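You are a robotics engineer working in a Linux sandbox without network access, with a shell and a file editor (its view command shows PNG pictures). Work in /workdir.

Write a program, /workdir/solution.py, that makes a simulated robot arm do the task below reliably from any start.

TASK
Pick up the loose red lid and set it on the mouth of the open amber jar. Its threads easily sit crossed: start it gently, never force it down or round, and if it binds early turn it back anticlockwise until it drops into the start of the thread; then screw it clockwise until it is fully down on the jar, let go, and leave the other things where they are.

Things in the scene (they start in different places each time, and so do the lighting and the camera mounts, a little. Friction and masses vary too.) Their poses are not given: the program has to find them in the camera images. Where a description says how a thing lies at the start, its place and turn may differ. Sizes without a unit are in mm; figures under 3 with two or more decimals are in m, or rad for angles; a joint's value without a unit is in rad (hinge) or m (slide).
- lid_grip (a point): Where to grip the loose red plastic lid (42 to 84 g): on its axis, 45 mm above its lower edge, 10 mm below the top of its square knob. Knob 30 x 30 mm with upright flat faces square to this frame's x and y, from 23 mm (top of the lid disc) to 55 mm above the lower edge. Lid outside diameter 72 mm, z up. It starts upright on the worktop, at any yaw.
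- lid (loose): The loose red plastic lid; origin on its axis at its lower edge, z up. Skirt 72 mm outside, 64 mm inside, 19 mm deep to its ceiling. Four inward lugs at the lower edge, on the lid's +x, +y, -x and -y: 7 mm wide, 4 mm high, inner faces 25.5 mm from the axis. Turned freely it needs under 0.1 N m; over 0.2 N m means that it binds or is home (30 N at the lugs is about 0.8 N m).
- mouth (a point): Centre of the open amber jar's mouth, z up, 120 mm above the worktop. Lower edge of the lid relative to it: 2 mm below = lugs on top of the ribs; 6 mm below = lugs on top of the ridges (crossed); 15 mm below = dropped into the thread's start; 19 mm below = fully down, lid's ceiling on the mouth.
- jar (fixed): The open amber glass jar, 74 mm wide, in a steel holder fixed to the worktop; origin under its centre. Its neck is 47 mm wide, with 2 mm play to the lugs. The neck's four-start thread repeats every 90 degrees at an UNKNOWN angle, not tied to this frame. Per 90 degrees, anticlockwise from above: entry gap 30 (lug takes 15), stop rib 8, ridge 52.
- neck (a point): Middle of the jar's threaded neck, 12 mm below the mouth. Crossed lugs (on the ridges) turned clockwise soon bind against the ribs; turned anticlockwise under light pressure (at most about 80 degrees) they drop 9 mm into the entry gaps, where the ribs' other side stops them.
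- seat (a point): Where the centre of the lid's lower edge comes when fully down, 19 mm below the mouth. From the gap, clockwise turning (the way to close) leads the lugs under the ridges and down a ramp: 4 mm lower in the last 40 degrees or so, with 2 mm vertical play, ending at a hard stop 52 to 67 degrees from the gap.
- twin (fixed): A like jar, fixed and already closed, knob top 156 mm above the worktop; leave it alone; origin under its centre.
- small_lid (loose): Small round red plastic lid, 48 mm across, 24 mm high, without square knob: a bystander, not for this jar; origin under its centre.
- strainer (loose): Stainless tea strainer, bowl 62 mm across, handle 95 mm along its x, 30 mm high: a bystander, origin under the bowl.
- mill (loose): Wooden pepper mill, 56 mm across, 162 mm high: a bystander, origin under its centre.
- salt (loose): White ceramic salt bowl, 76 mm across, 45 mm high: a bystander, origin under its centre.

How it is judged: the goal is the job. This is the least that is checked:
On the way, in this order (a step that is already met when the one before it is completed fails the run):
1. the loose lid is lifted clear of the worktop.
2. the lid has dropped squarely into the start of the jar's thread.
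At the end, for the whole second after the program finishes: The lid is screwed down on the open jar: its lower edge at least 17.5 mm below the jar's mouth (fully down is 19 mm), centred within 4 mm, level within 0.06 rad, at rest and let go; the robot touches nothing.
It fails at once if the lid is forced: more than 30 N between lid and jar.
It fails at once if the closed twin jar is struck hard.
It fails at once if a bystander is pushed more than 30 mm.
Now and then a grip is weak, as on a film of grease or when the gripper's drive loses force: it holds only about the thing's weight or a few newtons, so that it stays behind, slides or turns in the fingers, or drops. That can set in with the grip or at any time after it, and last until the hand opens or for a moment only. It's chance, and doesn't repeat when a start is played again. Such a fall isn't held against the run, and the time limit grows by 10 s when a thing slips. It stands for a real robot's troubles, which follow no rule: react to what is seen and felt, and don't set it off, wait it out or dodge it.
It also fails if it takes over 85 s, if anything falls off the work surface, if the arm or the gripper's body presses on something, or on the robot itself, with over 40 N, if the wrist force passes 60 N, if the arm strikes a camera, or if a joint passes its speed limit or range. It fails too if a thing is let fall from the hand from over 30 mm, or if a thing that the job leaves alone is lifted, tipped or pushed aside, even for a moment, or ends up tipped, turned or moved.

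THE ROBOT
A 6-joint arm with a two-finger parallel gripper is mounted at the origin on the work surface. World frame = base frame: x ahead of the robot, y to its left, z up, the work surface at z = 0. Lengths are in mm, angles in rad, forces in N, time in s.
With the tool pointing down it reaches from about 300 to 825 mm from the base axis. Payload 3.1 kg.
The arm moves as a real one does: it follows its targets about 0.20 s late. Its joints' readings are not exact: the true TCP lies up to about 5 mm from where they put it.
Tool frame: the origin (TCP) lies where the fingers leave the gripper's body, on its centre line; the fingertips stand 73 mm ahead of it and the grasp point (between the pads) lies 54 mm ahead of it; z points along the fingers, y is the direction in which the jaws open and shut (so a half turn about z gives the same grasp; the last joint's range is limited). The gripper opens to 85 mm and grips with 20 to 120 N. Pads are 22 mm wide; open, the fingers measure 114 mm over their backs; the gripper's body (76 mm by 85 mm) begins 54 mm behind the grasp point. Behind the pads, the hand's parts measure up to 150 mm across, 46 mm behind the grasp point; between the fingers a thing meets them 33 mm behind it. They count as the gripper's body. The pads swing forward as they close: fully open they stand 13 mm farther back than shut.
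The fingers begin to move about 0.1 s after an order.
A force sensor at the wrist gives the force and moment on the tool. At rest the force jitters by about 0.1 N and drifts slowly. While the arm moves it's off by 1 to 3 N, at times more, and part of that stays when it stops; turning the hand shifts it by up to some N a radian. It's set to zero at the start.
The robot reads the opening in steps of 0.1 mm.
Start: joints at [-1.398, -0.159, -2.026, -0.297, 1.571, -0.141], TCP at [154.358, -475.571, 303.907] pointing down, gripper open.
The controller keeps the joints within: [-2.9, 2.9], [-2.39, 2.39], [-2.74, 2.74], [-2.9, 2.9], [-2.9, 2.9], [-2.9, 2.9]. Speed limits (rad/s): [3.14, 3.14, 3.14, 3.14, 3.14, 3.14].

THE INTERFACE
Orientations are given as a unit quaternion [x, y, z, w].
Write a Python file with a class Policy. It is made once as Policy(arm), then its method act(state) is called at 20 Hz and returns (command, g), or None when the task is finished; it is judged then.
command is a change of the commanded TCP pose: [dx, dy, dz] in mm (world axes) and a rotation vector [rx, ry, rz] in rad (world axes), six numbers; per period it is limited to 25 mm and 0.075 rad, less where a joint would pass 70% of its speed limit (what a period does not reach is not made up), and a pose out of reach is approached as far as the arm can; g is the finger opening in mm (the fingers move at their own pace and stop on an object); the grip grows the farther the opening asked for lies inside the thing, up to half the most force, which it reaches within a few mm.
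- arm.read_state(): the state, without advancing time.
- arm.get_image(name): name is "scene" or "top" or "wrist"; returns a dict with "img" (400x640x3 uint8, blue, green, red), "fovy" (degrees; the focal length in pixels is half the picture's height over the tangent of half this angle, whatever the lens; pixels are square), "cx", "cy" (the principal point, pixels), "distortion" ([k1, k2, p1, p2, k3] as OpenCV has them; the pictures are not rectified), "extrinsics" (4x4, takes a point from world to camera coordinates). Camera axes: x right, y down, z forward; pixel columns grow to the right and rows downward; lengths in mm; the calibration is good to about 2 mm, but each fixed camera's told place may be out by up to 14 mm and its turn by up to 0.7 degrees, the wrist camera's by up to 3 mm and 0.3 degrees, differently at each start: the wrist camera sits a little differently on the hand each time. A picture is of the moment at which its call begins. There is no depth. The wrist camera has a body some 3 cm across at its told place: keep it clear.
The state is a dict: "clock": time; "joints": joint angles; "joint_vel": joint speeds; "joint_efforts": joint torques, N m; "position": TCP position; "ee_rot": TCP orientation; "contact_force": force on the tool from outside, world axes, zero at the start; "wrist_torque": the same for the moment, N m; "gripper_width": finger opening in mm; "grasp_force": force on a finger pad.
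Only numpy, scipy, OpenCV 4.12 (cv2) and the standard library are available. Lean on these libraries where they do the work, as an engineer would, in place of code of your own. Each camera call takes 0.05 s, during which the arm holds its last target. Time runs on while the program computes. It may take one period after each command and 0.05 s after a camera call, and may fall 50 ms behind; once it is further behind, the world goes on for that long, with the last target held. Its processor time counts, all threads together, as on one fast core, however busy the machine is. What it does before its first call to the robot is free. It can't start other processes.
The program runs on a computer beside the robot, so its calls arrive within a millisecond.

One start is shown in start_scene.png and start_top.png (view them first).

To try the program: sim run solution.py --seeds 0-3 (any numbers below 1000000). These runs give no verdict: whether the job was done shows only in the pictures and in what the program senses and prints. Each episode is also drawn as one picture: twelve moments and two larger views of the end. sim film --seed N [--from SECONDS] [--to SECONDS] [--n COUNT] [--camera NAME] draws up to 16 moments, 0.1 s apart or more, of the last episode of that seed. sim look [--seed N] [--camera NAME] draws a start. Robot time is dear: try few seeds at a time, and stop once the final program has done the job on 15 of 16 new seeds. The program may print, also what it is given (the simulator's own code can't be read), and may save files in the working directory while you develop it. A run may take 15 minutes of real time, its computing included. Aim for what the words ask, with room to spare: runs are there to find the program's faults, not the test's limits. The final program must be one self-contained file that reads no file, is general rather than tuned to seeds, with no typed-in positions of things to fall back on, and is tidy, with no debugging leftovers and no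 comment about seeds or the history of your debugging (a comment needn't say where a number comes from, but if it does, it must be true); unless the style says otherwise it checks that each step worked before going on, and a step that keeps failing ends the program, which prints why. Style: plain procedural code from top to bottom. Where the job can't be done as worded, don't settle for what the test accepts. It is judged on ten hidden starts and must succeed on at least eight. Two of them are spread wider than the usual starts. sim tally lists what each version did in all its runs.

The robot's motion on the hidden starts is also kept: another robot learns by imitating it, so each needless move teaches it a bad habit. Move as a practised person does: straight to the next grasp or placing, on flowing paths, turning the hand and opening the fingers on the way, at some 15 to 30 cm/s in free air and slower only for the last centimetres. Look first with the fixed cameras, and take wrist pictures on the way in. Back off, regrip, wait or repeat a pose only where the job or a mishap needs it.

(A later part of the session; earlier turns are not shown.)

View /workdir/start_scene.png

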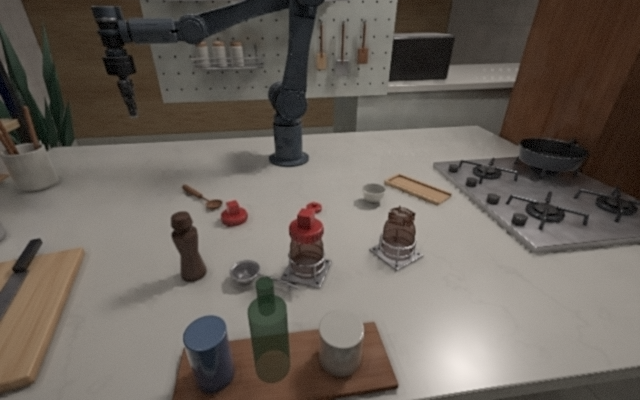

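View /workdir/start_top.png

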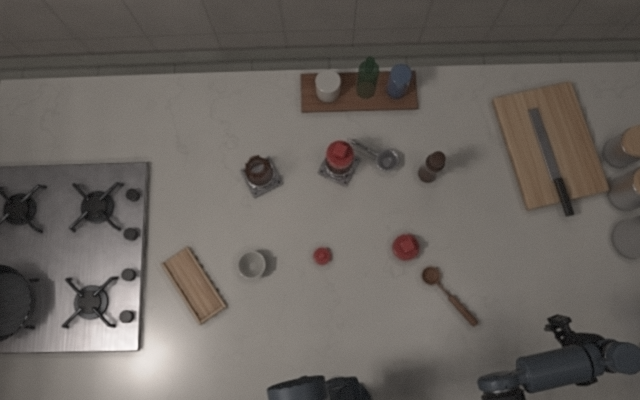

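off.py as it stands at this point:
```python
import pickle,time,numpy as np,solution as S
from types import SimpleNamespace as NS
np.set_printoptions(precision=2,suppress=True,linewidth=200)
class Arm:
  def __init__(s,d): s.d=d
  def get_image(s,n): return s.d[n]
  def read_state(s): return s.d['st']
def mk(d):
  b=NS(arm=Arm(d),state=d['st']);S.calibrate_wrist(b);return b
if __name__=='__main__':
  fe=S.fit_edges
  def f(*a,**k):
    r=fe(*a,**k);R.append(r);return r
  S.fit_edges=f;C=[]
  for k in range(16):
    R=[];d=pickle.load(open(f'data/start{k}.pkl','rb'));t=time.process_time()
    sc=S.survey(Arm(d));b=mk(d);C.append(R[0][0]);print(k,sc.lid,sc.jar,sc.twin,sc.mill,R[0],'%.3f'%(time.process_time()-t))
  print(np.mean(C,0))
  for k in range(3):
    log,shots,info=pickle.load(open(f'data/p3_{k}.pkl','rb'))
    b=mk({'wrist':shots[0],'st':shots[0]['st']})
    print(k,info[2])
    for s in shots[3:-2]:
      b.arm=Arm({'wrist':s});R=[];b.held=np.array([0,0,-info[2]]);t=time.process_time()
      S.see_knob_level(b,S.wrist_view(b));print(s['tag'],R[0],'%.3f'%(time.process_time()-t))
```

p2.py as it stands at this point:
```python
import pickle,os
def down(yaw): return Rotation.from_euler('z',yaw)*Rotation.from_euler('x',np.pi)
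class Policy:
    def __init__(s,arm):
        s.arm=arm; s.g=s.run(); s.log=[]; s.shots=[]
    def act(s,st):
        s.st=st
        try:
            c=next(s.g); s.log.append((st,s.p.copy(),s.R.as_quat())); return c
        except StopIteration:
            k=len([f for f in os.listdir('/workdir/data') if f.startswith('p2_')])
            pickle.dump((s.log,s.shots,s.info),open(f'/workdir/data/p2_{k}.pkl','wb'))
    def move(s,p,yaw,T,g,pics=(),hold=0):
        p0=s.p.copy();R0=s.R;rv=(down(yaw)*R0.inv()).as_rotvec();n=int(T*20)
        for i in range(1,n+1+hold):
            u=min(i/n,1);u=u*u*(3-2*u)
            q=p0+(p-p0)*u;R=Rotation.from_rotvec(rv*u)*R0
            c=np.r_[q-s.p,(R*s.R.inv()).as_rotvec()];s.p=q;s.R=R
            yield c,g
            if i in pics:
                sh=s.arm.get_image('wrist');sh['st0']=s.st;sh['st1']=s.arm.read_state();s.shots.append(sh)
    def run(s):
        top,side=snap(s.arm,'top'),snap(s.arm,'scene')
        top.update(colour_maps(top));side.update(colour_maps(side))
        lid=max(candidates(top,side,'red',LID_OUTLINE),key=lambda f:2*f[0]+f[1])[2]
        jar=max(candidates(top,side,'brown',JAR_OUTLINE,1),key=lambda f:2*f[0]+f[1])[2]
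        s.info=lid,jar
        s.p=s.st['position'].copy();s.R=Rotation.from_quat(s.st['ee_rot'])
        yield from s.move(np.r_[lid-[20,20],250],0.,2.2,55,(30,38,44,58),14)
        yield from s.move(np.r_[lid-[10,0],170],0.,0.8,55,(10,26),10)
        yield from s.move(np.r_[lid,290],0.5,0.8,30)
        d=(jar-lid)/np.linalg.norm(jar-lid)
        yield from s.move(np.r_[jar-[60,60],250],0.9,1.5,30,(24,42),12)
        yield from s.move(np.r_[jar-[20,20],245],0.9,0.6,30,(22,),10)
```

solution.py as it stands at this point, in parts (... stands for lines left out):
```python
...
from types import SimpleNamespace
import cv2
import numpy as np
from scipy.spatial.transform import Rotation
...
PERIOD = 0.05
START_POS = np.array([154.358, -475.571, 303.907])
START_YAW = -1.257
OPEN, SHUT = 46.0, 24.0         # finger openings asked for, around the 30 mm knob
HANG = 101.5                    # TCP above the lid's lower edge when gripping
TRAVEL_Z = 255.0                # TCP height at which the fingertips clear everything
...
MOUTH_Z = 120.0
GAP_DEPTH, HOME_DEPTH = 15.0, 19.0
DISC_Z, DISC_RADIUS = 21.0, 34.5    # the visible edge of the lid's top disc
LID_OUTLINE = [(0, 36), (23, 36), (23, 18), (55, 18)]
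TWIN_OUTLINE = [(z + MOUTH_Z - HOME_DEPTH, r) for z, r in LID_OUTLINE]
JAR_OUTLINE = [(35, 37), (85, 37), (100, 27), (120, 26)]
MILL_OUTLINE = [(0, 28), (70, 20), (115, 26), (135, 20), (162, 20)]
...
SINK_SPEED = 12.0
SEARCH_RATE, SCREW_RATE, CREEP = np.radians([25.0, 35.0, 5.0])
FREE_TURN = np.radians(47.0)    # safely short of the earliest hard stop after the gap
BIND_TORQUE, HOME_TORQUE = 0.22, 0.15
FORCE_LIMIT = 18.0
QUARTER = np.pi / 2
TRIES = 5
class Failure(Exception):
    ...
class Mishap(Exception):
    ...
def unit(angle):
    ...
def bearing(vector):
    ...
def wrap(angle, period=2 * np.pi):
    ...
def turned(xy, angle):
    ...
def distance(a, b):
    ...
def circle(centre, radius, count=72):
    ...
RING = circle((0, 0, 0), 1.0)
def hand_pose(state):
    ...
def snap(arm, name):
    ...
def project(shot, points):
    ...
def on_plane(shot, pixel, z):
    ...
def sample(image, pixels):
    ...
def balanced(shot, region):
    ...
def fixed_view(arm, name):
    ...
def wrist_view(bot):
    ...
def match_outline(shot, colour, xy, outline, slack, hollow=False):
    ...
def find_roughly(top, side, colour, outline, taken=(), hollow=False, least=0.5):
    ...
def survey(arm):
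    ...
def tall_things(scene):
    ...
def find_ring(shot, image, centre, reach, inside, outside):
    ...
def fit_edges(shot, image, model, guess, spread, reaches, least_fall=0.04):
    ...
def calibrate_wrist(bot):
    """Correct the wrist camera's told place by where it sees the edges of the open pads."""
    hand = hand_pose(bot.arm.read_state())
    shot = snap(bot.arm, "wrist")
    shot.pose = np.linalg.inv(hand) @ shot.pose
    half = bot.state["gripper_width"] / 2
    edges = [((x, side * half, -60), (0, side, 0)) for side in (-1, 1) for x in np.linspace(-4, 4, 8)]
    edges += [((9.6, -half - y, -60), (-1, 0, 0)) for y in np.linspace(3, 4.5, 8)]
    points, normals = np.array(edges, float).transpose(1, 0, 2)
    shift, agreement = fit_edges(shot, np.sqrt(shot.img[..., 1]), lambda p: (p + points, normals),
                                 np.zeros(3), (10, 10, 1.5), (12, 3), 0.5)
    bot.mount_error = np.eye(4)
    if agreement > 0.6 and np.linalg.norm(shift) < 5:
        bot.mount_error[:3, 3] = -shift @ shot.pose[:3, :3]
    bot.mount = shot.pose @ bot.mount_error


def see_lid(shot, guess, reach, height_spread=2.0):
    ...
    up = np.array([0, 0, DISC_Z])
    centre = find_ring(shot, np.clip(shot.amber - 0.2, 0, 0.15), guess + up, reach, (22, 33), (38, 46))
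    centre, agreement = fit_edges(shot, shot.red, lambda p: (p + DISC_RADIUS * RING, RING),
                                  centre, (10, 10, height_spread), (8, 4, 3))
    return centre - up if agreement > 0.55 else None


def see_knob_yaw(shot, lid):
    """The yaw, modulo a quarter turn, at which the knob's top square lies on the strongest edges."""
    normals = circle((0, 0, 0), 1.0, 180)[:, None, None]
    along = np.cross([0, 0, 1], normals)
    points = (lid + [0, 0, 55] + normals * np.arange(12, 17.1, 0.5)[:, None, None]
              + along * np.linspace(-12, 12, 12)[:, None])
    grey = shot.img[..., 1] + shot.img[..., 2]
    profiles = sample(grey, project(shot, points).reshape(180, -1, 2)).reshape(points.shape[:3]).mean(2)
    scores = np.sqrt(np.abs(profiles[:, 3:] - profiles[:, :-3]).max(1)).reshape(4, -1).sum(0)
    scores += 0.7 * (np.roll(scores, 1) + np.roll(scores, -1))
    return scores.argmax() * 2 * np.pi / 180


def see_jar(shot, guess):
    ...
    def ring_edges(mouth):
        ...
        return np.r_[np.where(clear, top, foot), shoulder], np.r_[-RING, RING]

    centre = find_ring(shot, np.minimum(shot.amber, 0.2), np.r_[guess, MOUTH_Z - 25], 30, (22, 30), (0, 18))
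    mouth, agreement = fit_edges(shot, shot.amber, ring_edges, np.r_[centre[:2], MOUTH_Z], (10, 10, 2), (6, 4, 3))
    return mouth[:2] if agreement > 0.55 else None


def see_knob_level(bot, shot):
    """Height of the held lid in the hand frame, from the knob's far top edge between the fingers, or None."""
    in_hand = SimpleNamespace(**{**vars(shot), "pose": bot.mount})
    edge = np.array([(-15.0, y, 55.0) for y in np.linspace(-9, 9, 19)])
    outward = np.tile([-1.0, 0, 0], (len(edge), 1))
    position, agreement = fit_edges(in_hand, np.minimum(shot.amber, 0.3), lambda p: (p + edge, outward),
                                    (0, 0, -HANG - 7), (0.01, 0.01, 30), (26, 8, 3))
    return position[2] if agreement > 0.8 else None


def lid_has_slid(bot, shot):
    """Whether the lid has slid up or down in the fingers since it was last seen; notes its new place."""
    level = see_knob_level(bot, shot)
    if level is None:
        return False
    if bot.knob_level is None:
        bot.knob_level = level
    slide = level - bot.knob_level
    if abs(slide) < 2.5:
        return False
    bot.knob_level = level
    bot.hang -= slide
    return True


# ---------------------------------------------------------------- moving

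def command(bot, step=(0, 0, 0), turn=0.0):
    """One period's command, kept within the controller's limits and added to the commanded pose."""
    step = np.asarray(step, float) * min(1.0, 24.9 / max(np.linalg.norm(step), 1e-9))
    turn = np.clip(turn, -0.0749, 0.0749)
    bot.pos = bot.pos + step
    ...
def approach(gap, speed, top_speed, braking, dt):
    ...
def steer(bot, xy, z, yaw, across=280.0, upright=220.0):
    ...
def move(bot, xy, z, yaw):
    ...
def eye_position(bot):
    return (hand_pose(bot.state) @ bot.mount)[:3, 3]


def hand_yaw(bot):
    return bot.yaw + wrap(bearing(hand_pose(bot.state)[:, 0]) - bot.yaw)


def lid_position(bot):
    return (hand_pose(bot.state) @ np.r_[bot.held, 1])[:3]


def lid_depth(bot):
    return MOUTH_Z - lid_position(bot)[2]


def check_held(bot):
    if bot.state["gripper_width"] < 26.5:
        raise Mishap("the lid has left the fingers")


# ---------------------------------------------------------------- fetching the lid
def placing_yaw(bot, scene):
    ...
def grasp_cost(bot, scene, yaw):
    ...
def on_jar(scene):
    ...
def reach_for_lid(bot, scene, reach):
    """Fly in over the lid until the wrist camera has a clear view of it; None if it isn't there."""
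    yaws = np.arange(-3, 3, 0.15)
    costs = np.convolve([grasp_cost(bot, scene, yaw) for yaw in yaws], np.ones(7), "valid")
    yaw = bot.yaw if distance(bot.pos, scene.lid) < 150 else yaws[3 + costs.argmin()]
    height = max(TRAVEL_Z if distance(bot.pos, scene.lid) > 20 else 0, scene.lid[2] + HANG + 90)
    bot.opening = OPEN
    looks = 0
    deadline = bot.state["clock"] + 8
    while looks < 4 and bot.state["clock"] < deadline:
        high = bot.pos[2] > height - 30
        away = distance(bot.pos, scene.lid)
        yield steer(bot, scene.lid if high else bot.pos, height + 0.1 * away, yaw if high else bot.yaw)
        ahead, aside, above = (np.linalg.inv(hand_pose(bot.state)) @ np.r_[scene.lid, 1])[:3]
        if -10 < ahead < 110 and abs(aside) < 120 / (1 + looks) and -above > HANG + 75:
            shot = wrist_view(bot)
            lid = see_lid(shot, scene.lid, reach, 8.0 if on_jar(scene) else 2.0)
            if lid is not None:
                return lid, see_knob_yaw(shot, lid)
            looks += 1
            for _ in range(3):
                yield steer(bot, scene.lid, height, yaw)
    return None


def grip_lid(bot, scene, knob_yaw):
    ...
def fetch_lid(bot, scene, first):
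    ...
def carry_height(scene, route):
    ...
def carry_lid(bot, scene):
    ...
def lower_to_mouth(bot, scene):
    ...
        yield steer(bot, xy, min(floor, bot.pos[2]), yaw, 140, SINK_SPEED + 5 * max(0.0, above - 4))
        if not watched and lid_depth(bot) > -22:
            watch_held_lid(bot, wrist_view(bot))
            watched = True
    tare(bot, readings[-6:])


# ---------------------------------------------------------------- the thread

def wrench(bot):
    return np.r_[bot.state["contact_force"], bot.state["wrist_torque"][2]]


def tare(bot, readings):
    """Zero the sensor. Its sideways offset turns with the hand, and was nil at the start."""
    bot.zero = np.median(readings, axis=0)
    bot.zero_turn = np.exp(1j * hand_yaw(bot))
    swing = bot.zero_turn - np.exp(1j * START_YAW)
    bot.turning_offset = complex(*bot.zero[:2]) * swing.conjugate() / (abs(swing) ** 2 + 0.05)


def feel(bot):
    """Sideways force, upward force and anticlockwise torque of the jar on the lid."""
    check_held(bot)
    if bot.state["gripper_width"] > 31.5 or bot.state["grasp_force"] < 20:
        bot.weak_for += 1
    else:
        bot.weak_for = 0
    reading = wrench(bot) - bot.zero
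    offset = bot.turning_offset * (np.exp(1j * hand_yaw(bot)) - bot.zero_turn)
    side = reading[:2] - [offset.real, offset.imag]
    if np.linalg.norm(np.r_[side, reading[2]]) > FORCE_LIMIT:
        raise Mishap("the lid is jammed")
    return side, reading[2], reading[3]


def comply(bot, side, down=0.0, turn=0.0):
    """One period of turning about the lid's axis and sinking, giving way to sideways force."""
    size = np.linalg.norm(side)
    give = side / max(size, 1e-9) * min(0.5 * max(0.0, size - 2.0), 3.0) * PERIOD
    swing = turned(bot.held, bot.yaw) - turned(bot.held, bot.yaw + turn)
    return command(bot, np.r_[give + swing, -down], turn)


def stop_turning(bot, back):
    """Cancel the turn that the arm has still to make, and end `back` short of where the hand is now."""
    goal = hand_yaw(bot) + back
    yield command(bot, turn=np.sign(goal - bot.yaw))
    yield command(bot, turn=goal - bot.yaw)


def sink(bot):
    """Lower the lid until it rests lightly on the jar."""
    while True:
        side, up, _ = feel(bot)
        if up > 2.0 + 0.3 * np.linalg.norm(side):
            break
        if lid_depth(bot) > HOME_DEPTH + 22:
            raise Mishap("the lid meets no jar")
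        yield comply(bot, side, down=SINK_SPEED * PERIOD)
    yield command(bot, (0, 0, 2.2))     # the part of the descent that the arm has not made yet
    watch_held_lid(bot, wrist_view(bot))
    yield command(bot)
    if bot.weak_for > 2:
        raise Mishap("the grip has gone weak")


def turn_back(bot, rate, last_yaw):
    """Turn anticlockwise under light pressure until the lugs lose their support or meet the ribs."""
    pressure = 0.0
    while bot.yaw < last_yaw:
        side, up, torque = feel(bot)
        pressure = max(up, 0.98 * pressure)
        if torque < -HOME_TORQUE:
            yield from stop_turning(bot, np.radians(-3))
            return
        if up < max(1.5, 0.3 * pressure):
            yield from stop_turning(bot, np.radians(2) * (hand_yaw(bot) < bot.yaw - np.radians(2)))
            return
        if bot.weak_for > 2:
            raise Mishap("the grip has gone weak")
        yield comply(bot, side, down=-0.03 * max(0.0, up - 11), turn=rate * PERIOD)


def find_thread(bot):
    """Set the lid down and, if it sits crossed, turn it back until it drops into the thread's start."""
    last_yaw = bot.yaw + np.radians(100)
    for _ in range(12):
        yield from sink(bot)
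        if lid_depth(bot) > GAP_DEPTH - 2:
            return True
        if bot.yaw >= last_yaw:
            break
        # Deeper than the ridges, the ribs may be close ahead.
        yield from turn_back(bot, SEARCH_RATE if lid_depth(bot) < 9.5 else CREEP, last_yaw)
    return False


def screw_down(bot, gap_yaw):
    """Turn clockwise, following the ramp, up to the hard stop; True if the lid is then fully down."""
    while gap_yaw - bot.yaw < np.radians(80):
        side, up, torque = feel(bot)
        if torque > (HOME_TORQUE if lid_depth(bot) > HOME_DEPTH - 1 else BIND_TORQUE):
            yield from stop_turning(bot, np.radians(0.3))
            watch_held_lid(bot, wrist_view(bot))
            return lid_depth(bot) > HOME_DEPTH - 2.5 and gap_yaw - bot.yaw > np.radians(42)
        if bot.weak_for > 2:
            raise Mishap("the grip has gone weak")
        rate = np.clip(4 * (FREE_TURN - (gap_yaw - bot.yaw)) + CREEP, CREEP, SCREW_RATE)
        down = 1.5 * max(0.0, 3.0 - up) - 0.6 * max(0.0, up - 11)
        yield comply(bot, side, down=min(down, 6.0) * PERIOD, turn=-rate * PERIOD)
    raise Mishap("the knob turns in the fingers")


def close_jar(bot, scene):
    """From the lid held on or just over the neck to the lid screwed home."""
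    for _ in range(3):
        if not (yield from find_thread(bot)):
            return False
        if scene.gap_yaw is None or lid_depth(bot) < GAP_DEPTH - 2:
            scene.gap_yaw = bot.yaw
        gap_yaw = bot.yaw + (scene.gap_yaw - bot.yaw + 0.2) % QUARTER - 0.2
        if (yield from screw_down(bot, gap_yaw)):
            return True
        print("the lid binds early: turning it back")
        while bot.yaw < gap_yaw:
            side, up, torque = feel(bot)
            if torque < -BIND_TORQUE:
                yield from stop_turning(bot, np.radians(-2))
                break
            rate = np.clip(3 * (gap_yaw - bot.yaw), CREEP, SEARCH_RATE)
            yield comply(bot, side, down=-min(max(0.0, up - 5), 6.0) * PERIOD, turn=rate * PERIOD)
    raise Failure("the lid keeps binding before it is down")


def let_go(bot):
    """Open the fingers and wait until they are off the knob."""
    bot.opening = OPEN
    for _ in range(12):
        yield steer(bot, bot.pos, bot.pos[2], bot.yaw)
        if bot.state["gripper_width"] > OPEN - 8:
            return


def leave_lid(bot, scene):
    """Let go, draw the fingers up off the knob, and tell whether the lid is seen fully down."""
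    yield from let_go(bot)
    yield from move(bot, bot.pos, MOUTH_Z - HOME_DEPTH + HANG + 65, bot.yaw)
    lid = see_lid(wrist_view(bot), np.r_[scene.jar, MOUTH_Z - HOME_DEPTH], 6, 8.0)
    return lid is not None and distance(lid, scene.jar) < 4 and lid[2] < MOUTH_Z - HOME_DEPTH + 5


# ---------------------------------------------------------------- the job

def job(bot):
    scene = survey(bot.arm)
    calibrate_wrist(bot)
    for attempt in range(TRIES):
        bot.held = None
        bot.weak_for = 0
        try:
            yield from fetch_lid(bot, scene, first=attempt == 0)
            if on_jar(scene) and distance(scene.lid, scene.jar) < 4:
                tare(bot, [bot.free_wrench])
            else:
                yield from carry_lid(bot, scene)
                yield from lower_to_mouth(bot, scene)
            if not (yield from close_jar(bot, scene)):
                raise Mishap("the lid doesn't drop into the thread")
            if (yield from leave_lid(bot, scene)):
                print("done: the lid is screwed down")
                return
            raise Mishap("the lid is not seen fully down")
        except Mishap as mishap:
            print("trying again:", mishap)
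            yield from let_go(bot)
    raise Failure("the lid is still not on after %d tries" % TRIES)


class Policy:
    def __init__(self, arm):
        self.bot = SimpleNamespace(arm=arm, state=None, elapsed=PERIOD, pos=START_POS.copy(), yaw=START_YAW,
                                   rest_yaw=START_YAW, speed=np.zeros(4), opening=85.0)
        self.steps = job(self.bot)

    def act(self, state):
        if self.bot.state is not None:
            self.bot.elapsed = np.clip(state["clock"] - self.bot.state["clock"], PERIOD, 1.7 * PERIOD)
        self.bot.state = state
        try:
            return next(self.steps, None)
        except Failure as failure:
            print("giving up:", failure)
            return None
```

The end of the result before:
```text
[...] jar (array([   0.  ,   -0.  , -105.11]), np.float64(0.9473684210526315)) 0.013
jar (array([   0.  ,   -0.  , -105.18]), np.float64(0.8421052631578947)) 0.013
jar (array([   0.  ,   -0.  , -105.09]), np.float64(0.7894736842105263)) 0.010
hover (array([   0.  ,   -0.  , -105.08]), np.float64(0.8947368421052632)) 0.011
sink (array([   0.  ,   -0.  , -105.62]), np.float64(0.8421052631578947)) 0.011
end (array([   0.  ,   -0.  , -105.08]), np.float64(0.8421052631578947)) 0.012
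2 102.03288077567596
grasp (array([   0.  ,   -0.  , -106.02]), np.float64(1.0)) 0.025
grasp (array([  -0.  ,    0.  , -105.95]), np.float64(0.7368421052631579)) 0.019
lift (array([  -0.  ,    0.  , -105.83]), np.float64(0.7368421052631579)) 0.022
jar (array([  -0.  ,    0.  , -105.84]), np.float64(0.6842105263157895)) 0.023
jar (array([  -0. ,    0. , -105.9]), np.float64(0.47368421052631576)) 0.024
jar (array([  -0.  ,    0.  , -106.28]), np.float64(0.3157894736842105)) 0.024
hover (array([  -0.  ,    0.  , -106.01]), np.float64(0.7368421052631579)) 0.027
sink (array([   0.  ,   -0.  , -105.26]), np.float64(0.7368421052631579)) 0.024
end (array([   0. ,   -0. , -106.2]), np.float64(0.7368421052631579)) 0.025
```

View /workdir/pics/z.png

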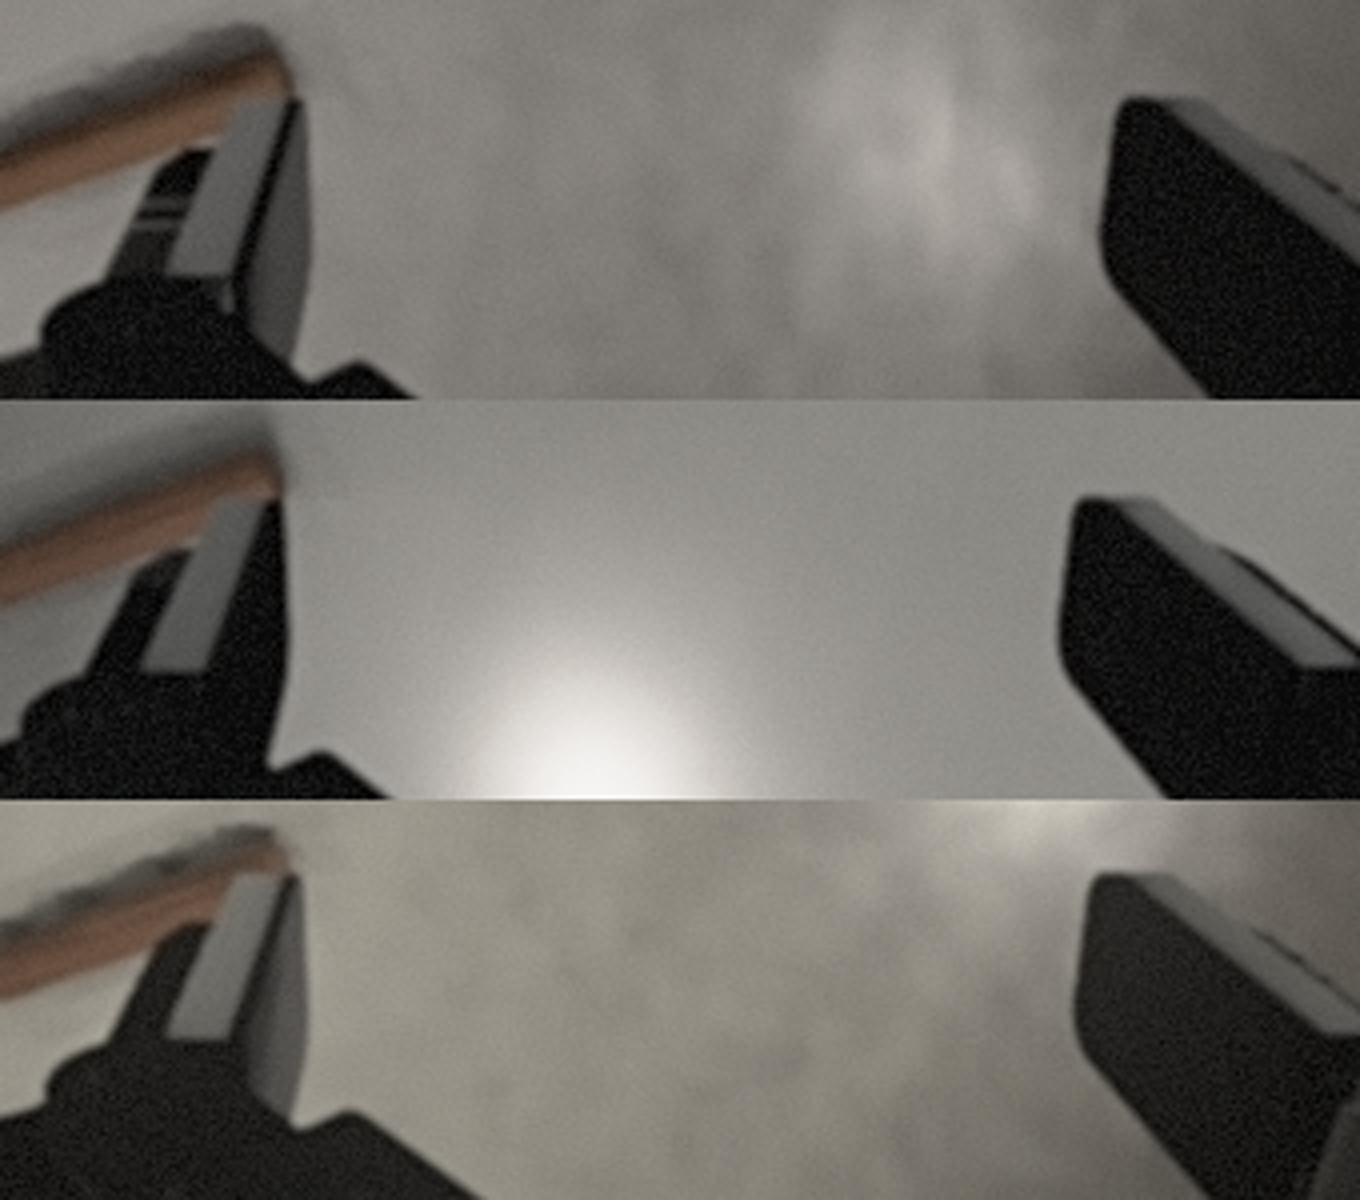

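```bash
cd /workdir; python3 - <<'E'
s=open('solution.py').read()
def sub(a,b,new):
    global s
    i=s.index(a);j=s.index(b,i);s=s[:i]+new+s[j:]
sub('    half = bot.state["gripper_width"] / 2','    bot.mount_error = np.eye(4)','''    half = bot.state["gripper_width"] / 2
    inner = [((x, side * half, -60), (0, side, 0)) for side in (-1, 1) for x in np.linspace(-4, 4, 8)]
    front = [((9.2, -half - y, -60), (-1, 0, 0)) for y in np.linspace(1.5, 3, 8)]
    shift = np.zeros(3)
    for edges, spread in ((inner, (0.01, 10, 2)), (front, (10, 0.01, 0.01)), (inner + front, (2, 2, 2))):
        points, normals = np.array(edges, float).transpose(1, 0, 2)
        shift, agreement = fit_edges(shot, shot.img[..., 1], lambda p: (p + points, normals),
                                     shift, spread, (12, 3) if max(spread) > 2 else (3,), 8)
''')
s=s.replace("np.linspace(-9, 9, 19)","np.linspace(-9, 3, 19)")
sub('def lid_position','def lid_depth','''def lid_position(bot):
    return (hand_pose(bot.state) @ [0, 0, -bot.hang, 1])[:3]


''')
sub('def check_held','# ---------------------------------------------------------------- the thread','''def wrench(bot):
    return np.r_[bot.state["contact_force"], bot.state["wrist_torque"][2]]


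def check_held(bot):
    if bot.state["gripper_width"] < 26.5:
        raise Mishap("the lid has left the fingers")


def let_go(bot):
    """Brake, open the fingers and wait until they are off the knob."""
    bot.opening = OPEN
    rest = bot.pos + 0.15 * bot.speed[:3]
    yaw = bot.yaw
    for _ in range(12):
        yield steer(bot, rest, rest[2], yaw)
        if bot.state["gripper_width"] > OPEN - 10:
            return


# ---------------------------------------------------------------- fetching the lid

def on_jar(scene):
    return scene.lid[2] > MOUTH_Z / 2


def placing_yaw(bot, scene):
    """A yaw at which the camera passes over the jar on the way in, with wrist range left for the thread."""
    radial = bearing(scene.jar)
    yaw = bot.yaw if on_jar(scene) else bearing(scene.jar - scene.lid[:2]) - bearing(bot.mount[:2, 3])
    return radial + np.clip(wrap(yaw - radial), -1.3, 1.0)


def grasp_cost(bot, scene, yaw, from_yaw):
    """How bad a grasp at this yaw is: much turning, little wrist range, or little room for the hand."""
    lid = scene.lid[:2]
    wrist = yaw - bearing(lid)
    if on_jar(scene):
        in_thread = scene.lid[2] < MOUTH_Z - GAP_DEPTH + 3
        return abs(yaw - from_yaw) + 10 * (not -1.5 < wrist < (2.6 if in_thread else 1.0))
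    cost = abs(yaw - (0.3 * from_yaw + 0.7 * placing_yaw(bot, scene))) + 10 * (abs(wrist) > 2.2)
    parts = [((0, 50), 22, 70), ((0, -50), 22, 70), (bot.mount[:2, 3], 28, 135)]  # place, radius, lowest point
    for xy, radius, height in tall_things(scene):
        for place, size, lowest in parts:
            if height > lowest:
                room = distance(lid + turned(place, yaw), xy) - radius - size
                cost += 0.12 * max(0.0, 25 - room)
    return cost


def reach_for_lid(bot, scene, reach):
    """Fly in over the lid until the wrist camera shows its place and yaw; None if it isn't there."""
    from_afar = distance(bot.pos, scene.lid) > 150
    yaw = bot.yaw
    if from_afar:
        yaws = np.arange(-3, 3, 0.15)
        costs = np.convolve([grasp_cost(bot, scene, y, bot.yaw) for y in yaws], np.ones(7), "valid")
        yaw = yaws[3 + costs.argmin()]
    height = max(TRAVEL_Z if distance(bot.pos, scene.lid) > 20 or reach > 50 else 0, scene.lid[2] + HANG + 85)
    bot.opening = OPEN
    looks = 0
    deadline = bot.state["clock"] + 8
    while looks < 4 and bot.state["clock"] < deadline:
        away = distance(bot.pos, scene.lid)
        clear = away < 20 or bot.pos[2] > height - 30
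        yield steer(bot, scene.lid if clear else bot.pos, height + 0.1 * away, yaw)
        ahead, aside, up, _ = np.linalg.inv(hand_pose(bot.state)) @ np.r_[scene.lid, 1]
        in_view = -10 < ahead < 110 and abs(aside) < 120 / (1 + looks) and -up > HANG + 70
        if in_view and (from_afar or bot.state["position"][2] > height - 20 and away < 1):
            shot = wrist_view(bot)
            lid = see_lid(shot, scene.lid, reach, 8.0 if on_jar(scene) else 2.0)
            if lid is not None and abs(lid[2] - scene.lid[2]) < (25 if on_jar(scene) else 10):
                return lid, see_knob_yaw(shot, lid)
            looks += 1
            for _ in range(3):
                yield steer(bot, scene.lid, height, yaw)
    return None


def find_lid(bot, scene, reach):
    """Look for the lid where it is thought to be, then farther afield; returns its place and yaw."""
    sighting = yield from reach_for_lid(bot, scene, reach)
    if sighting is None and on_jar(scene):
        scene.lid[2] = 0
        sighting = yield from reach_for_lid(bot, scene, 130)
    if sighting is None:
        yield from move(bot, bot.pos, max(bot.pos[2], TRAVEL_Z), bot.yaw)
        yield from move(bot, START_POS, START_POS[2], START_YAW)
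        scene.lid = survey(bot.arm).lid
        sighting = yield from reach_for_lid(bot, scene, 40)
    if sighting is None:
        raise Failure("the wrist camera finds no upright lid")
    return sighting


def descend_on_knob(bot, scene, knob_yaw, from_yaw):
    """Bring the open fingers down round the knob, refining its place on the way."""
    options = wrap(knob_yaw, QUARTER) + QUARTER * np.arange(-2, 3)
    yaw = min(options, key=lambda option: grasp_cost(bot, scene, option, from_yaw))
    grip_z = scene.lid[2] + HANG
    if abs(yaw - bot.yaw) > 0.45 or distance(bot.pos, scene.lid) > 20:
        while distance(bot.pos, scene.lid) > 70 or abs(yaw - bot.yaw) > 0.45 or bot.pos[2] < TRAVEL_Z - 10:
            clear = bot.pos[2] > TRAVEL_Z - 30
            yield steer(bot, scene.lid if clear else bot.pos, max(TRAVEL_Z, grip_z + 70), yaw if clear else bot.yaw)

    refined = False
    deadline = bot.state["clock"] + 5
    while np.linalg.norm(bot.state["position"] - np.r_[scene.lid[:2], grip_z]) > 4:
        if bot.state["contact_force"][2] > 9 or bot.state["clock"] > deadline:
            yield command(bot, (0, 0, 25))
            raise Mishap("the fingers can't get round the knob")
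        left = max(bot.pos[2] - grip_z, 0)
        yield steer(bot, scene.lid, grip_z + (0 if refined else 35), yaw, upright=min(220, 60 + 4 * left))
        if not refined and bot.state["position"][2] < grip_z + 130:
            shot = wrist_view(bot)
            lid = see_lid(shot, scene.lid, 20)
            if lid is None:
                raise Mishap("the lid has gone out of sight")
            scene.lid[:2] = lid[:2]
            correction = wrap(see_knob_yaw(shot, lid) - yaw, QUARTER)
            yaw += correction if abs(correction) < 0.3 else 0
            refined = True
    return yaw


def grip_knob(bot, scene, yaw):
    """Close the fingers smoothly and check that they hold the knob squarely and firmly."""
    bot.free_wrench = wrench(bot)
    for _ in range(2):
        for _ in range(14):
            bot.opening = max(SHUT, bot.opening - 4)
            yield steer(bot, scene.lid, scene.lid[2] + HANG, yaw)
            if bot.state["grasp_force"] > 45 and abs(bot.state["gripper_width"] - 29.5) < 1.5:
                bot.hang = bot.state["position"][2] - scene.lid[2]
                bot.knob_level = see_knob_level(bot, wrist_view(bot))
                bot.weak_for = 0
                return
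        yield from let_go(bot)
    raise Mishap("the grip on the knob is not firm")


# ---------------------------------------------------------------- carrying it to the jar

def carry_height(bot, scene, route):
    """TCP height at which the lid clears all tall things along a route through some points."""
    path = np.concatenate([np.linspace(a[:2], b[:2], 30) for a, b in zip(route, route[1:])])
    near = [height for xy, radius, height in tall_things(scene)
            if np.linalg.norm(path - xy, axis=1).min() < radius + 36 + 20]
    return max(near) + 30 + bot.hang


def carry_lid(bot, scene, yaw):
    """Lift the lid and take it to where the wrist camera is about to pass over the jar."""
    start = bot.pos.copy()
    lookout = scene.jar - turned(bot.mount[:2, 3], yaw)
    z = carry_height(bot, scene, [start, lookout, scene.jar])
    leave_at = max([40] + [height + 10 - 0.7 * max(0.0, distance(start, xy) - radius - 60)
                           for xy, radius, height in tall_things(scene)])
    while bot.pos[2] < min(leave_at + bot.hang, z - 15):
        check_held(bot)
        yield steer(bot, start, z, bot.yaw)
    while distance(bot.pos, lookout) > 25 or abs(yaw - bot.yaw) > 0.15:
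        check_held(bot)
        yield steer(bot, lookout, carry_height(bot, scene, [bot.pos, lookout, scene.jar]), yaw)


def measure_jar(bot, scene, yaw):
    """Go on towards the jar's axis, and measure it as the camera passes above it."""
    shots = []
    nearest = np.inf
    deadline = bot.state["clock"] + 3
    while len(shots) < 2 and bot.state["clock"] < deadline:
        check_held(bot)
        yield steer(bot, scene.jar, carry_height(bot, scene, [bot.pos, scene.jar]) - 5, yaw, 140, 80)
        off = distance(eye_position(bot), scene.jar)
        if off < 14 or nearest < min(off, 45):
            shot = wrist_view(bot)
            shots.append((shot, see_jar(shot, scene.jar)))
        nearest = min(nearest, off)

    for _ in range(3):
        seen = [(jar, distance(shot.pose[:3, 3], jar)) for shot, jar in shots if jar is not None]
        if seen:
            places, offsets = zip(*seen)
            scene.jar = np.average(places, axis=0, weights=1 / (np.square(offsets) + 60))
            if min(offsets) < 22:
                note_slide(bot, shots[-1][0])
                return
        yield from move(bot, scene.jar - turned(bot.mount[:2, 3], yaw), bot.pos[2], yaw)
        check_held(bot)
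        shot = wrist_view(bot)
        shots = [(shot, see_jar(shot, scene.jar))]
    raise Failure("the wrist camera can't make out the jar's mouth")


def lower_to_mouth(bot, scene, yaw):
    """Bring the lid down on the jar's axis to just above the mouth, slowing to the sinking speed."""
    readings = [wrench(bot)]
    watched = False
    deadline = bot.state["clock"] + 6
    while lid_depth(bot) < -3 and wrench(bot)[2] < np.median(readings, axis=0)[2] + 4:
        check_held(bot)
        if bot.state["clock"] > deadline:
            raise Failure("the lid doesn't come down to the mouth")
        readings.append(wrench(bot))
        above = bot.pos[2] - bot.hang - MOUTH_Z
        off = distance(bot.pos, scene.jar)
        z = MOUTH_Z + bot.hang + (8 + 0.3 * off if off > 1 else -GAP_DEPTH)
        yield steer(bot, scene.jar, z, yaw, 140, SINK_SPEED + 5 * max(0.0, above - 4))
        if not watched and lid_depth(bot) > -18:
            note_slide(bot, wrist_view(bot))
            watched = True
    tare(bot, np.median(readings[-6:], axis=0))


''')
sub('def lid_has_slid','# ---------------------------------------------------------------- moving','''def note_slide(bot, shot):
    """Allow for it if the picture shows that the lid has slid up or down in the fingers."""
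    level = see_knob_level(bot, shot)
    if bot.knob_level is None:
        bot.knob_level = level
    elif level is not None and abs(level - bot.knob_level) > 1.5:
        print("the lid has slid %+.1f mm in the fingers" % (level - bot.knob_level))
        bot.hang -= level - bot.knob_level
        bot.knob_level = level


''')
sub('# ---------------------------------------------------------------- the thread','class Policy','''# ---------------------------------------------------------------- the thread

def tare(bot, reading):
    """Zero the sensor. Its sideways offset turns with the hand, and was nil at the start."""
    bot.zero = reading
    bot.zero_turn = np.exp(1j * hand_yaw(bot))
    swing = bot.zero_turn - np.exp(1j * START_YAW)
    bot.turning_offset = complex(*reading[:2]) * swing.conjugate() / (abs(swing) ** 2 + 0.05)


def feel(bot):
    """Sideways force, upward force and anticlockwise torque of the jar on the lid."""
    check_held(bot)
    weak = bot.state["gripper_width"] > 31.5 or bot.state["grasp_force"] < 20
    bot.weak_for = bot.weak_for + 1 if weak else 0
    reading = wrench(bot) - bot.zero
    offset = bot.turning_offset * (np.exp(1j * hand_yaw(bot)) - bot.zero_turn)
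    side = reading[:2] - [offset.real, offset.imag]
    if np.linalg.norm(np.r_[side, reading[2]]) > FORCE_LIMIT:
        raise Mishap("the lid is jammed")
    return side, reading[2], reading[3]


def comply(bot, side, down=0.0, rate=0.0):
    """One period of sinking and turning at the given speeds, giving way to sideways force."""
    size = np.linalg.norm(side)
    give = side / max(size, 1e-9) * min(0.5 * max(0.0, size - 2.0), 3.0)
    return command(bot, np.r_[give, -down] * PERIOD, rate * PERIOD)


def stop_turning(bot, beyond):
    """Cancel the turn that the arm has still to make, and end at `beyond` from where the hand is now."""
    goal = hand_yaw(bot) + beyond
    yield command(bot, turn=np.sign(goal - bot.yaw) if abs(goal - bot.yaw) > 0.01 else 0.0)
    yield command(bot, turn=goal - bot.yaw)
    bot.speed[:] = 0


def check_firm(bot):
    if bot.weak_for > 2:
        yield from stop_turning(bot, 0.0)
        raise Mishap("the grip has gone weak")


def sink(bot):
    """Lower the lid until it rests lightly on the jar."""
    side, up, _ = feel(bot)
    lowered = 0.0
    while up < 2.0 + 0.3 * np.linalg.norm(side):
        if lid_depth(bot) > HOME_DEPTH + 25:
            raise Mishap("the lid meets no jar")
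        yield comply(bot, side, down=SINK_SPEED)
        lowered += SINK_SPEED * PERIOD
        side, up, _ = feel(bot)
    yield command(bot, (0, 0, min(lowered, 2.2)))   # cancels the descent that the arm has still to make
    note_slide(bot, wrist_view(bot))
    yield command(bot)


def turn_back(bot, rate, last_yaw):
    """Turn anticlockwise under light pressure until the lugs lose their support or meet the ribs."""
    pressure = 0.0
    while bot.yaw < last_yaw:
        side, up, torque = feel(bot)
        yield from check_firm(bot)
        pressure = max(up, 0.98 * pressure)
        if torque < -HOME_TORQUE:
            yield from stop_turning(bot, np.radians(-3))
            return
        if up < max(1.5, 0.3 * pressure):
            yield from stop_turning(bot, min(np.radians(2), bot.yaw - hand_yaw(bot)))
            return
        yield comply(bot, side, down=-0.6 * max(0.0, up - 11), rate=rate)


def find_thread(bot):
    """Set the lid down and, if it sits crossed, turn it back until it drops into the thread's start."""
    last_yaw = bot.yaw + np.radians(100)
    for _ in range(12):
        yield from sink(bot)
        if lid_depth(bot) > GAP_DEPTH - 2:
            return
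        if bot.yaw >= last_yaw:
            break
        # Below the level of the ridges, the ribs may be close ahead.
        yield from turn_back(bot, SEARCH_RATE if lid_depth(bot) < 9.5 else CREEP, last_yaw)
    raise Mishap("the lid doesn't drop into the thread")


def screw_down(bot, gap_yaw):
    """Turn clockwise, following the ramp, until the lid stops; True if it is then fully down."""
    while gap_yaw - bot.yaw < np.radians(80):
        side, up, torque = feel(bot)
        if torque > (HOME_TORQUE if lid_depth(bot) > HOME_DEPTH - 1 else BIND_TORQUE):
            yield from stop_turning(bot, np.radians(0.3))
            note_slide(bot, wrist_view(bot))
            return lid_depth(bot) > HOME_DEPTH - 2.5 and gap_yaw - bot.yaw > np.radians(42)
        yield from check_firm(bot)
        rate = np.clip(CREEP + 4 * (FREE_TURN - (gap_yaw - bot.yaw)), CREEP, SCREW_RATE)
        down = min(1.5 * max(0.0, 3.0 - up), 6.0) - 0.6 * max(0.0, up - 11)
        yield comply(bot, side, down, -rate)
    raise Mishap("the knob turns in the fingers")


def unscrew(bot, gap_yaw):
    """Turn a lid that binds back to the thread's start, letting the ramp lift it."""
    while bot.yaw < gap_yaw:
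        side, up, torque = feel(bot)
        if torque < -BIND_TORQUE:
            yield from stop_turning(bot, np.radians(-2))
            return
        rate = np.clip(3 * (gap_yaw - bot.yaw), CREEP, 0.5 * SEARCH_RATE)
        yield comply(bot, side, -min(max(0.0, up - 5), 6.0), rate)


def close_jar(bot, scene):
    """From the lid held on or just over the neck to the lid screwed home."""
    for _ in range(3):
        if lid_depth(bot) < GAP_DEPTH - 2:
            scene.gap_yaw = None
        yield from find_thread(bot)
        if scene.gap_yaw is None:
            scene.gap_yaw = bot.yaw
        # After a fresh grip on a half-closed lid, the hand may be whole quarter turns from where it was.
        gap_yaw = bot.yaw + (scene.gap_yaw - bot.yaw + 0.25) % QUARTER - 0.25
        if (yield from screw_down(bot, gap_yaw)):
            return
        print("the lid binds early: turning it back")
        yield from unscrew(bot, gap_yaw)
    raise Failure("the lid keeps binding before it is down")


def leave_lid(bot, scene):
    """Let go, draw the fingers up off the knob, and check that the lid is seen down on the jar."""
    yield from let_go(bot)
    seat = np.r_[scene.jar, MOUTH_Z - HOME_DEPTH]
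    yield from move(bot, bot.pos, seat[2] + HANG + 65, bot.yaw)
    lid = see_lid(wrist_view(bot), seat, 6, 8.0)
    if lid is not None and (distance(lid, seat) > 4 or lid[2] > seat[2] + 3.5):
        raise Mishap("the lid is not fully down")


# ---------------------------------------------------------------- the job

def where_lid_went(bot, scene):
    """After a mishap: update the lid's likely place, and say how far round it to search."""
    if bot.hang is None:
        return 40
    lid = lid_position(bot)
    if distance(lid, scene.jar) < 45 and lid[2] > MOUTH_Z / 2:
        scene.lid = np.r_[scene.jar, MOUTH_Z - 10]
        return 30
    if lid[2] < 70 and distance(lid, scene.lid) < 30:
        return 40
    scene.lid = np.r_[lid[:2], 0.0]
    return 130


def job(bot):
    scene = survey(bot.arm)
    calibrate_wrist(bot)
    reach = 40
    for attempt in range(TRIES):
        bot.hang = None
        from_yaw = bot.yaw
        try:
            lid, knob_yaw = yield from find_lid(bot, scene, reach)
            if attempt == 0:
                # The top camera is out by much the same everywhere.
                for xy, _, _ in tall_things(scene):
                    xy += (lid - scene.lid)[:2]
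            scene.lid = lid if on_jar(scene) else np.r_[lid[:2], 0.0]
            if on_jar(scene) and scene.gap_yaw is not None and lid[2] < MOUTH_Z - HOME_DEPTH + 0.5:
                break
            yaw = yield from descend_on_knob(bot, scene, knob_yaw, from_yaw)
            yield from grip_knob(bot, scene, yaw)

            if on_jar(scene) and lid_depth(bot) > 4 and distance(scene.lid, scene.jar) < 5:
                tare(bot, bot.free_wrench)
            else:
                yaw = placing_yaw(bot, scene)
                yield from carry_lid(bot, scene, yaw)
                yield from measure_jar(bot, scene, yaw)
                yield from lower_to_mouth(bot, scene, yaw)
            yield from close_jar(bot, scene)
            yield from leave_lid(bot, scene)
            break
        except Mishap as mishap:
            print("trying again:", mishap)
            reach = where_lid_went(bot, scene)
            yield from let_go(bot)
    else:
        raise Failure("the lid is still not on after %d tries" % TRIES)
    print("done: the lid is screwed down")


''')
s=s.replace("rest_yaw=START_YAW, ","")
open('solution.py','w').write(s)
E
python3 off.py | cut -c 60-200 | head -17;python3 off.py | tail -n +17 | cut -c 1-100
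cat > dbg.py <<'E'

# ---- harness
import pickle as _p, os as _os, time as _t
_P=Policy;_EV=[];_SH=[]
def _wrap(n):
    f=globals()[n]
    def g(*a,**k):
        r=f(*a,**k);_EV.append((n,_B.state['clock'],r));return r
    globals()[n]=g
for _n in ('see_lid','see_jar','see_knob_yaw','see_knob_level','fit_edges'): _wrap(_n)
class _Arm:
    def __init__(s,a): s.a=a
    def read_state(s): return s.a.read_state()
    def get_image(s,n):
        r=s.a.get_image(n);_SH.append((n,_B.state,r));return r
def _stack(g):
    o=[]
    while g is not None: o.append(g.gi_code.co_name);g=g.gi_yieldfrom
    return o
class Policy(_P):
    def __init__(s,arm):
        global _B
        super().__init__(_Arm(arm));_B=s.bot;s.log=[];s.mem={}
    def act(s,st):
        c=super().act(st);b=s.bot;stack=_stack(s.steps)
        f=None
        if hasattr(b,'zero') and getattr(b,'hang',None):
            r=wrench(b)-b.zero;o=b.turning_offset*(np.exp(1j*hand_yaw(b))-b.zero_turn);f=r-[o.real,o.imag,0,0]
        s.log.append(dict(st=st,pos=b.pos.copy(),yaw=b.yaw,hy=hand_yaw(b),stack=stack,f=f,lid=lid_position(b) if getattr(b,'hang',None) else None))
        if c is None:
            k=len([f for f in _os.listdir('/workdir/data') if f.startswith('r_')])
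            _p.dump((s.log,_SH,_EV),open(f'/workdir/data/r_{k}.pkl','wb'))
            L=[l for l in s.log if l['f'] is not None and 'close_jar' in l['stack']]
            if L:
                F=np.array([l['f'] for l in L]);sd=np.linalg.norm(F[:,:2],axis=1)
                print('r_%d side %.1f up %.1f..%.1f tq %.2f..%.2f sum %.1f depth %.1f'%(k,sd.max(),F[:,2].min(),F[:,2].max(),F[:,3].min(),F[:,3].max(),(sd+abs(F[:,2])+abs(F[:,3])/.027).max(),120-L[-1]['lid'][2]),'final',[np.round(e[2],1) if e[2] is not None else None for e in _EV if e[0]=='see_lid'][-1])
            ph=[];
            for l in s.log:
                n=[x for x in l['stack'] if x not in('stop_turning','move','check_firm')][-1]
                if not ph or ph[-1][0]!=n: ph.append((n,l['st']['clock'],120-l['lid'][2] if l['lid'] is not None else 0,np.degrees(l['hy'])))
            print(' | '.join('%s %.1f d%.1f y%.0f'%((p[0][:9],)+p[1:]) for p in ph))
            return None
        return inject(s,c,stack,st) if 'inject' in globals() else c
E
cat solution.py dbg.py > t.py; sim run t.py --seeds 3-5
```

```text
 [ 672.17 -302.14] (array([ 0.  , -0.46,  0.07]), np.float64(1.0)) 0.127
 [ 631.82 -240.03] (array([-0.  ,  2.49, -0.2 ]), np.float64(1.0)) 0.401
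 [ 652.58 -237.45] (array([-0.  ,  0.02, -0.88]), np.float64(1.0)) 0.104
633.51 -267.18] (array([0.  , 0.38, 0.59]), np.float64(1.0)) 0.112
 [ 676.39 -277.1 ] (array([-0.  ,  0.29, -3.15]), np.float64(1.0)) 0.123
621.88 -291.69] (array([ 0.  , -0.63,  1.21]), np.float64(1.0)) 0.127
 [ 673.1  -314.13] (array([-0.  , -0.29, -1.69]), np.float64(1.0)) 0.119
 [ 664.92 -254.11] (array([0. , 1.3, 0.2]), np.float64(1.0)) 0.104
 [ 660.79 -306.79] (array([0.  , 1.33, 0.03]), np.float64(1.0)) 0.108
 [ 633.54 -243.52] (array([-0.  , -0.84, -0.01]), np.float64(1.0)) 0.110
] [ 662.54 -269.82] (array([-0.  ,  2.36, -1.86]), np.float64(1.0)) 0.119
] [ 674.09 -290.74] (array([0.  , 0.65, 1.08]), np.float64(1.0)) 0.126
] [ 591.38 -301.49] (array([-0.  , -0.39, -1.19]), np.float64(1.0)) 0.156
] [ 657.57 -279.37] (array([ 0.  , -1.1 ,  0.62]), np.float64(1.0)) 0.119
] [ 679.18 -241.32] (array([-0.  , -0.34, -0.4 ]), np.float64(1.0)) 0.130
] [ 682.11 -268.73] (array([0.  , 3.06, 0.82]), np.float64(1.0)) 0.126

[-0.    0.49 -0.3 ]
0 102.14246189983537
grasp (array([  -0.  ,    0.  , -106.21]), np.float64(1.0)) 0.014
grasp (array([  -0. ,    0. , -106.1]), np.float64(1.0)) 0.019
lift (array([  -0.  ,    0.  , -106.11]), np.float64(1.0)) 0.019
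jar (array([  -0.  ,    0.  , -106.35]), np.float64(0.7368421052631579)) 0.017
jar (array([  -0.  ,    0.  , -106.43]), np.float64(0.42105263157894735)) 0.020
jar (array([  -0.  ,    0.  , -106.43]), np.float64(1.0)) 0.018
jar (array([  -0.  ,    0.  , -106.45]), np.float64(1.0)) 0.019
jar (array([  -0.  ,    0.  , -106.42]), np.float64(0.6842105263157895)) 0.019
hover (array([  -0.  ,    0.  , -106.33]), np.float64(1.0)) 0.019
hold (array([  -0.  ,    0.  , -106.22]), np.float64(1.0)) 0.018
stop (array([   0.  ,   -0.  , -105.58]), np.float64(1.0)) 0.021
end (array([  -0.  ,    0.  , -106.87]), np.float64(1.0)) 0.019
1 102.07173759999361
grasp (array([  -0.  ,   -0.  , -104.49]), np.float64(1.0)) 0.007
grasp (array([   0. ,   -0. , -104.3]), np.float64(1.0)) 0.008
lift (array([   0.  ,   -0.  , -104.03]), np.float64(1.0)) 0.009
jar (array([   0.  ,   -0.  , -104.07]), np.float64(1.0)) 0.008
jar (array([   0.  ,   -0.  , -104.11]), np.float64(1.0)) 0.010
jar (array([   0.  ,   -0.  , -104.04]), np.float64(1.0)) 0.007
hover (array([   0.  ,   -0.  , -104.03]), np.float64(1.0)) 0.008
sink (array([   0.  ,   -0.  , -104.55]), np.float64(1.0)) 0.008
end (array([   0.  ,   -0.  , -104.03]), np.float64(1.0)) 0.008
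2 102.03288077567596
grasp (array([   0.  ,   -0.  , -104.78]), np.float64(1.0)) 0.018
grasp (array([  -0.  ,   -0.  , -104.64]), np.float64(1.0)) 0.017
lift (array([  -0.  ,    0.  , -104.53]), np.float64(1.0)) 0.018
jar (array([  -0.  ,    0.  , -104.54]), np.float64(1.0)) 0.020
jar (array([  -0.  ,    0.  , -104.59]), np.float64(0.6842105263157895)) 0.015
jar (array([  -0.  ,    0.  , -104.95]), np.float64(0.42105263157894735)) 0.018
hover (array([  -0.  ,    0.  , -104.82]), np.float64(1.0)) 0.020
sink (array([   0.  ,   -0.  , -103.99]), np.float64(1.0)) 0.017
end (array([   0.  ,   -0.  , -104.89]), np.float64(1.0)) 0.018
seed 3: ran (14.15 s)
  peaks (forces smoothed over 0.04 s; joint_speed as a share of its limit): {'wrist_N': 7.56, 'joint_speed': 0.29}
  printed:
    done: the lid is screwed down
    r_0 side 5.7 up -0.2..7.9 tq -0.03..0.21 sum 16.1 depth 19.5 final [470.9  76.3 102.4]
    reach_for 0.0 d0.0 y-72 | descend_o 1.4 d0.0 y3 | grip_knob 2.7 d0.0 y24 | carry_lid 3.0 d120.0 y24 | measure_j 4.2 d-21.0 y52 | lower_to_ 4.5 d-20.3 y58 | sink 5.6 d-2.8 y59 | turn_back 6.5 d6.7 y59 | sink 7.2 d7.3 y73 | screw_dow 8.3 d15.7 y73 | let_go 11.8 d19.5 y19 | leave_lid 12.0 d21.9 y19 | job 12.8 d-40.5 y19
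seed 4: ran (15.05 s)
  peaks (forces smoothed over 0.04 s; joint_speed as a share of its limit): {'wrist_N': 6.91, 'joint_speed': 0.36}
  printed:
    the lid has slid +1.8 mm in the fingers
    the lid has slid -1.9 mm in the fingers
    done: the lid is screwed down
    r_1 side 6.3 up -0.3..6.4 tq -0.03..0.30 sum 20.9 depth 17.6 final [613.3 183.1 100.9]
    reach_for 0.0 d0.0 y-72 | descend_o 1.8 d0.0 y24 | grip_knob 3.0 d0.0 y2 | carry_lid 3.4 d120.0 y2 | measure_j 5.4 d-58.4 y62 | lower_to_ 5.8 d-27.8 y63 | sink 6.8 d-3.0 y63 | turn_back 7.5 d4.8 y63 | sink 8.0 d5.2 y71 | screw_dow 9.1 d13.7 y71 | let_go 12.7 d19.5 y15 | leave_lid 12.9 d22.4 y16 | job 13.7 d-39.2 y16
seed 5: ran (18.95 s)
  peaks (forces smoothed over 0.04 s; joint_speed as a share of its limit): {'wrist_N': 16.84, 'joint_speed': 0.25}
  printed:
    done: the lid is screwed down
    r_2 side 12.8 up -0.9..13.8 tq -0.08..0.24 sum 27.5 depth 19.3 final [579.4 -16.7 102. ]
    reach_for 0.0 d0.0 y-72 | descend_o 1.8 d0.0 y22 | grip_knob 3.0 d0.0 y40 | carry_lid 3.3 d120.0 y40 | measure_j 4.9 d-26.2 y54 | lower_to_ 5.3 d-24.2 y55 | sink 6.2 d-2.9 y55 | turn_back 6.8 d2.5 y55 | sink 8.0 d3.1 y80 | turn_back 8.4 d4.4 y80 | sink 9.8 d5.3 y111 | turn_back 10.3 d6.4 y111 | sink 11.4 d7.5 y132 | screw_dow 12.6 d15.6 y132 | let_go 16.6 d19.3 y74 | leave_lid 16.8 d22.4 y75 | job 17.6 d-40.4 y75
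seed 3 drawn, picture: /workdir/pics/film_26_3.png
seed 4 drawn, picture: /workdir/pics/film_26_4.png
seed 5 drawn, picture: /workdir/pics/film_26_5.png
3 run
```

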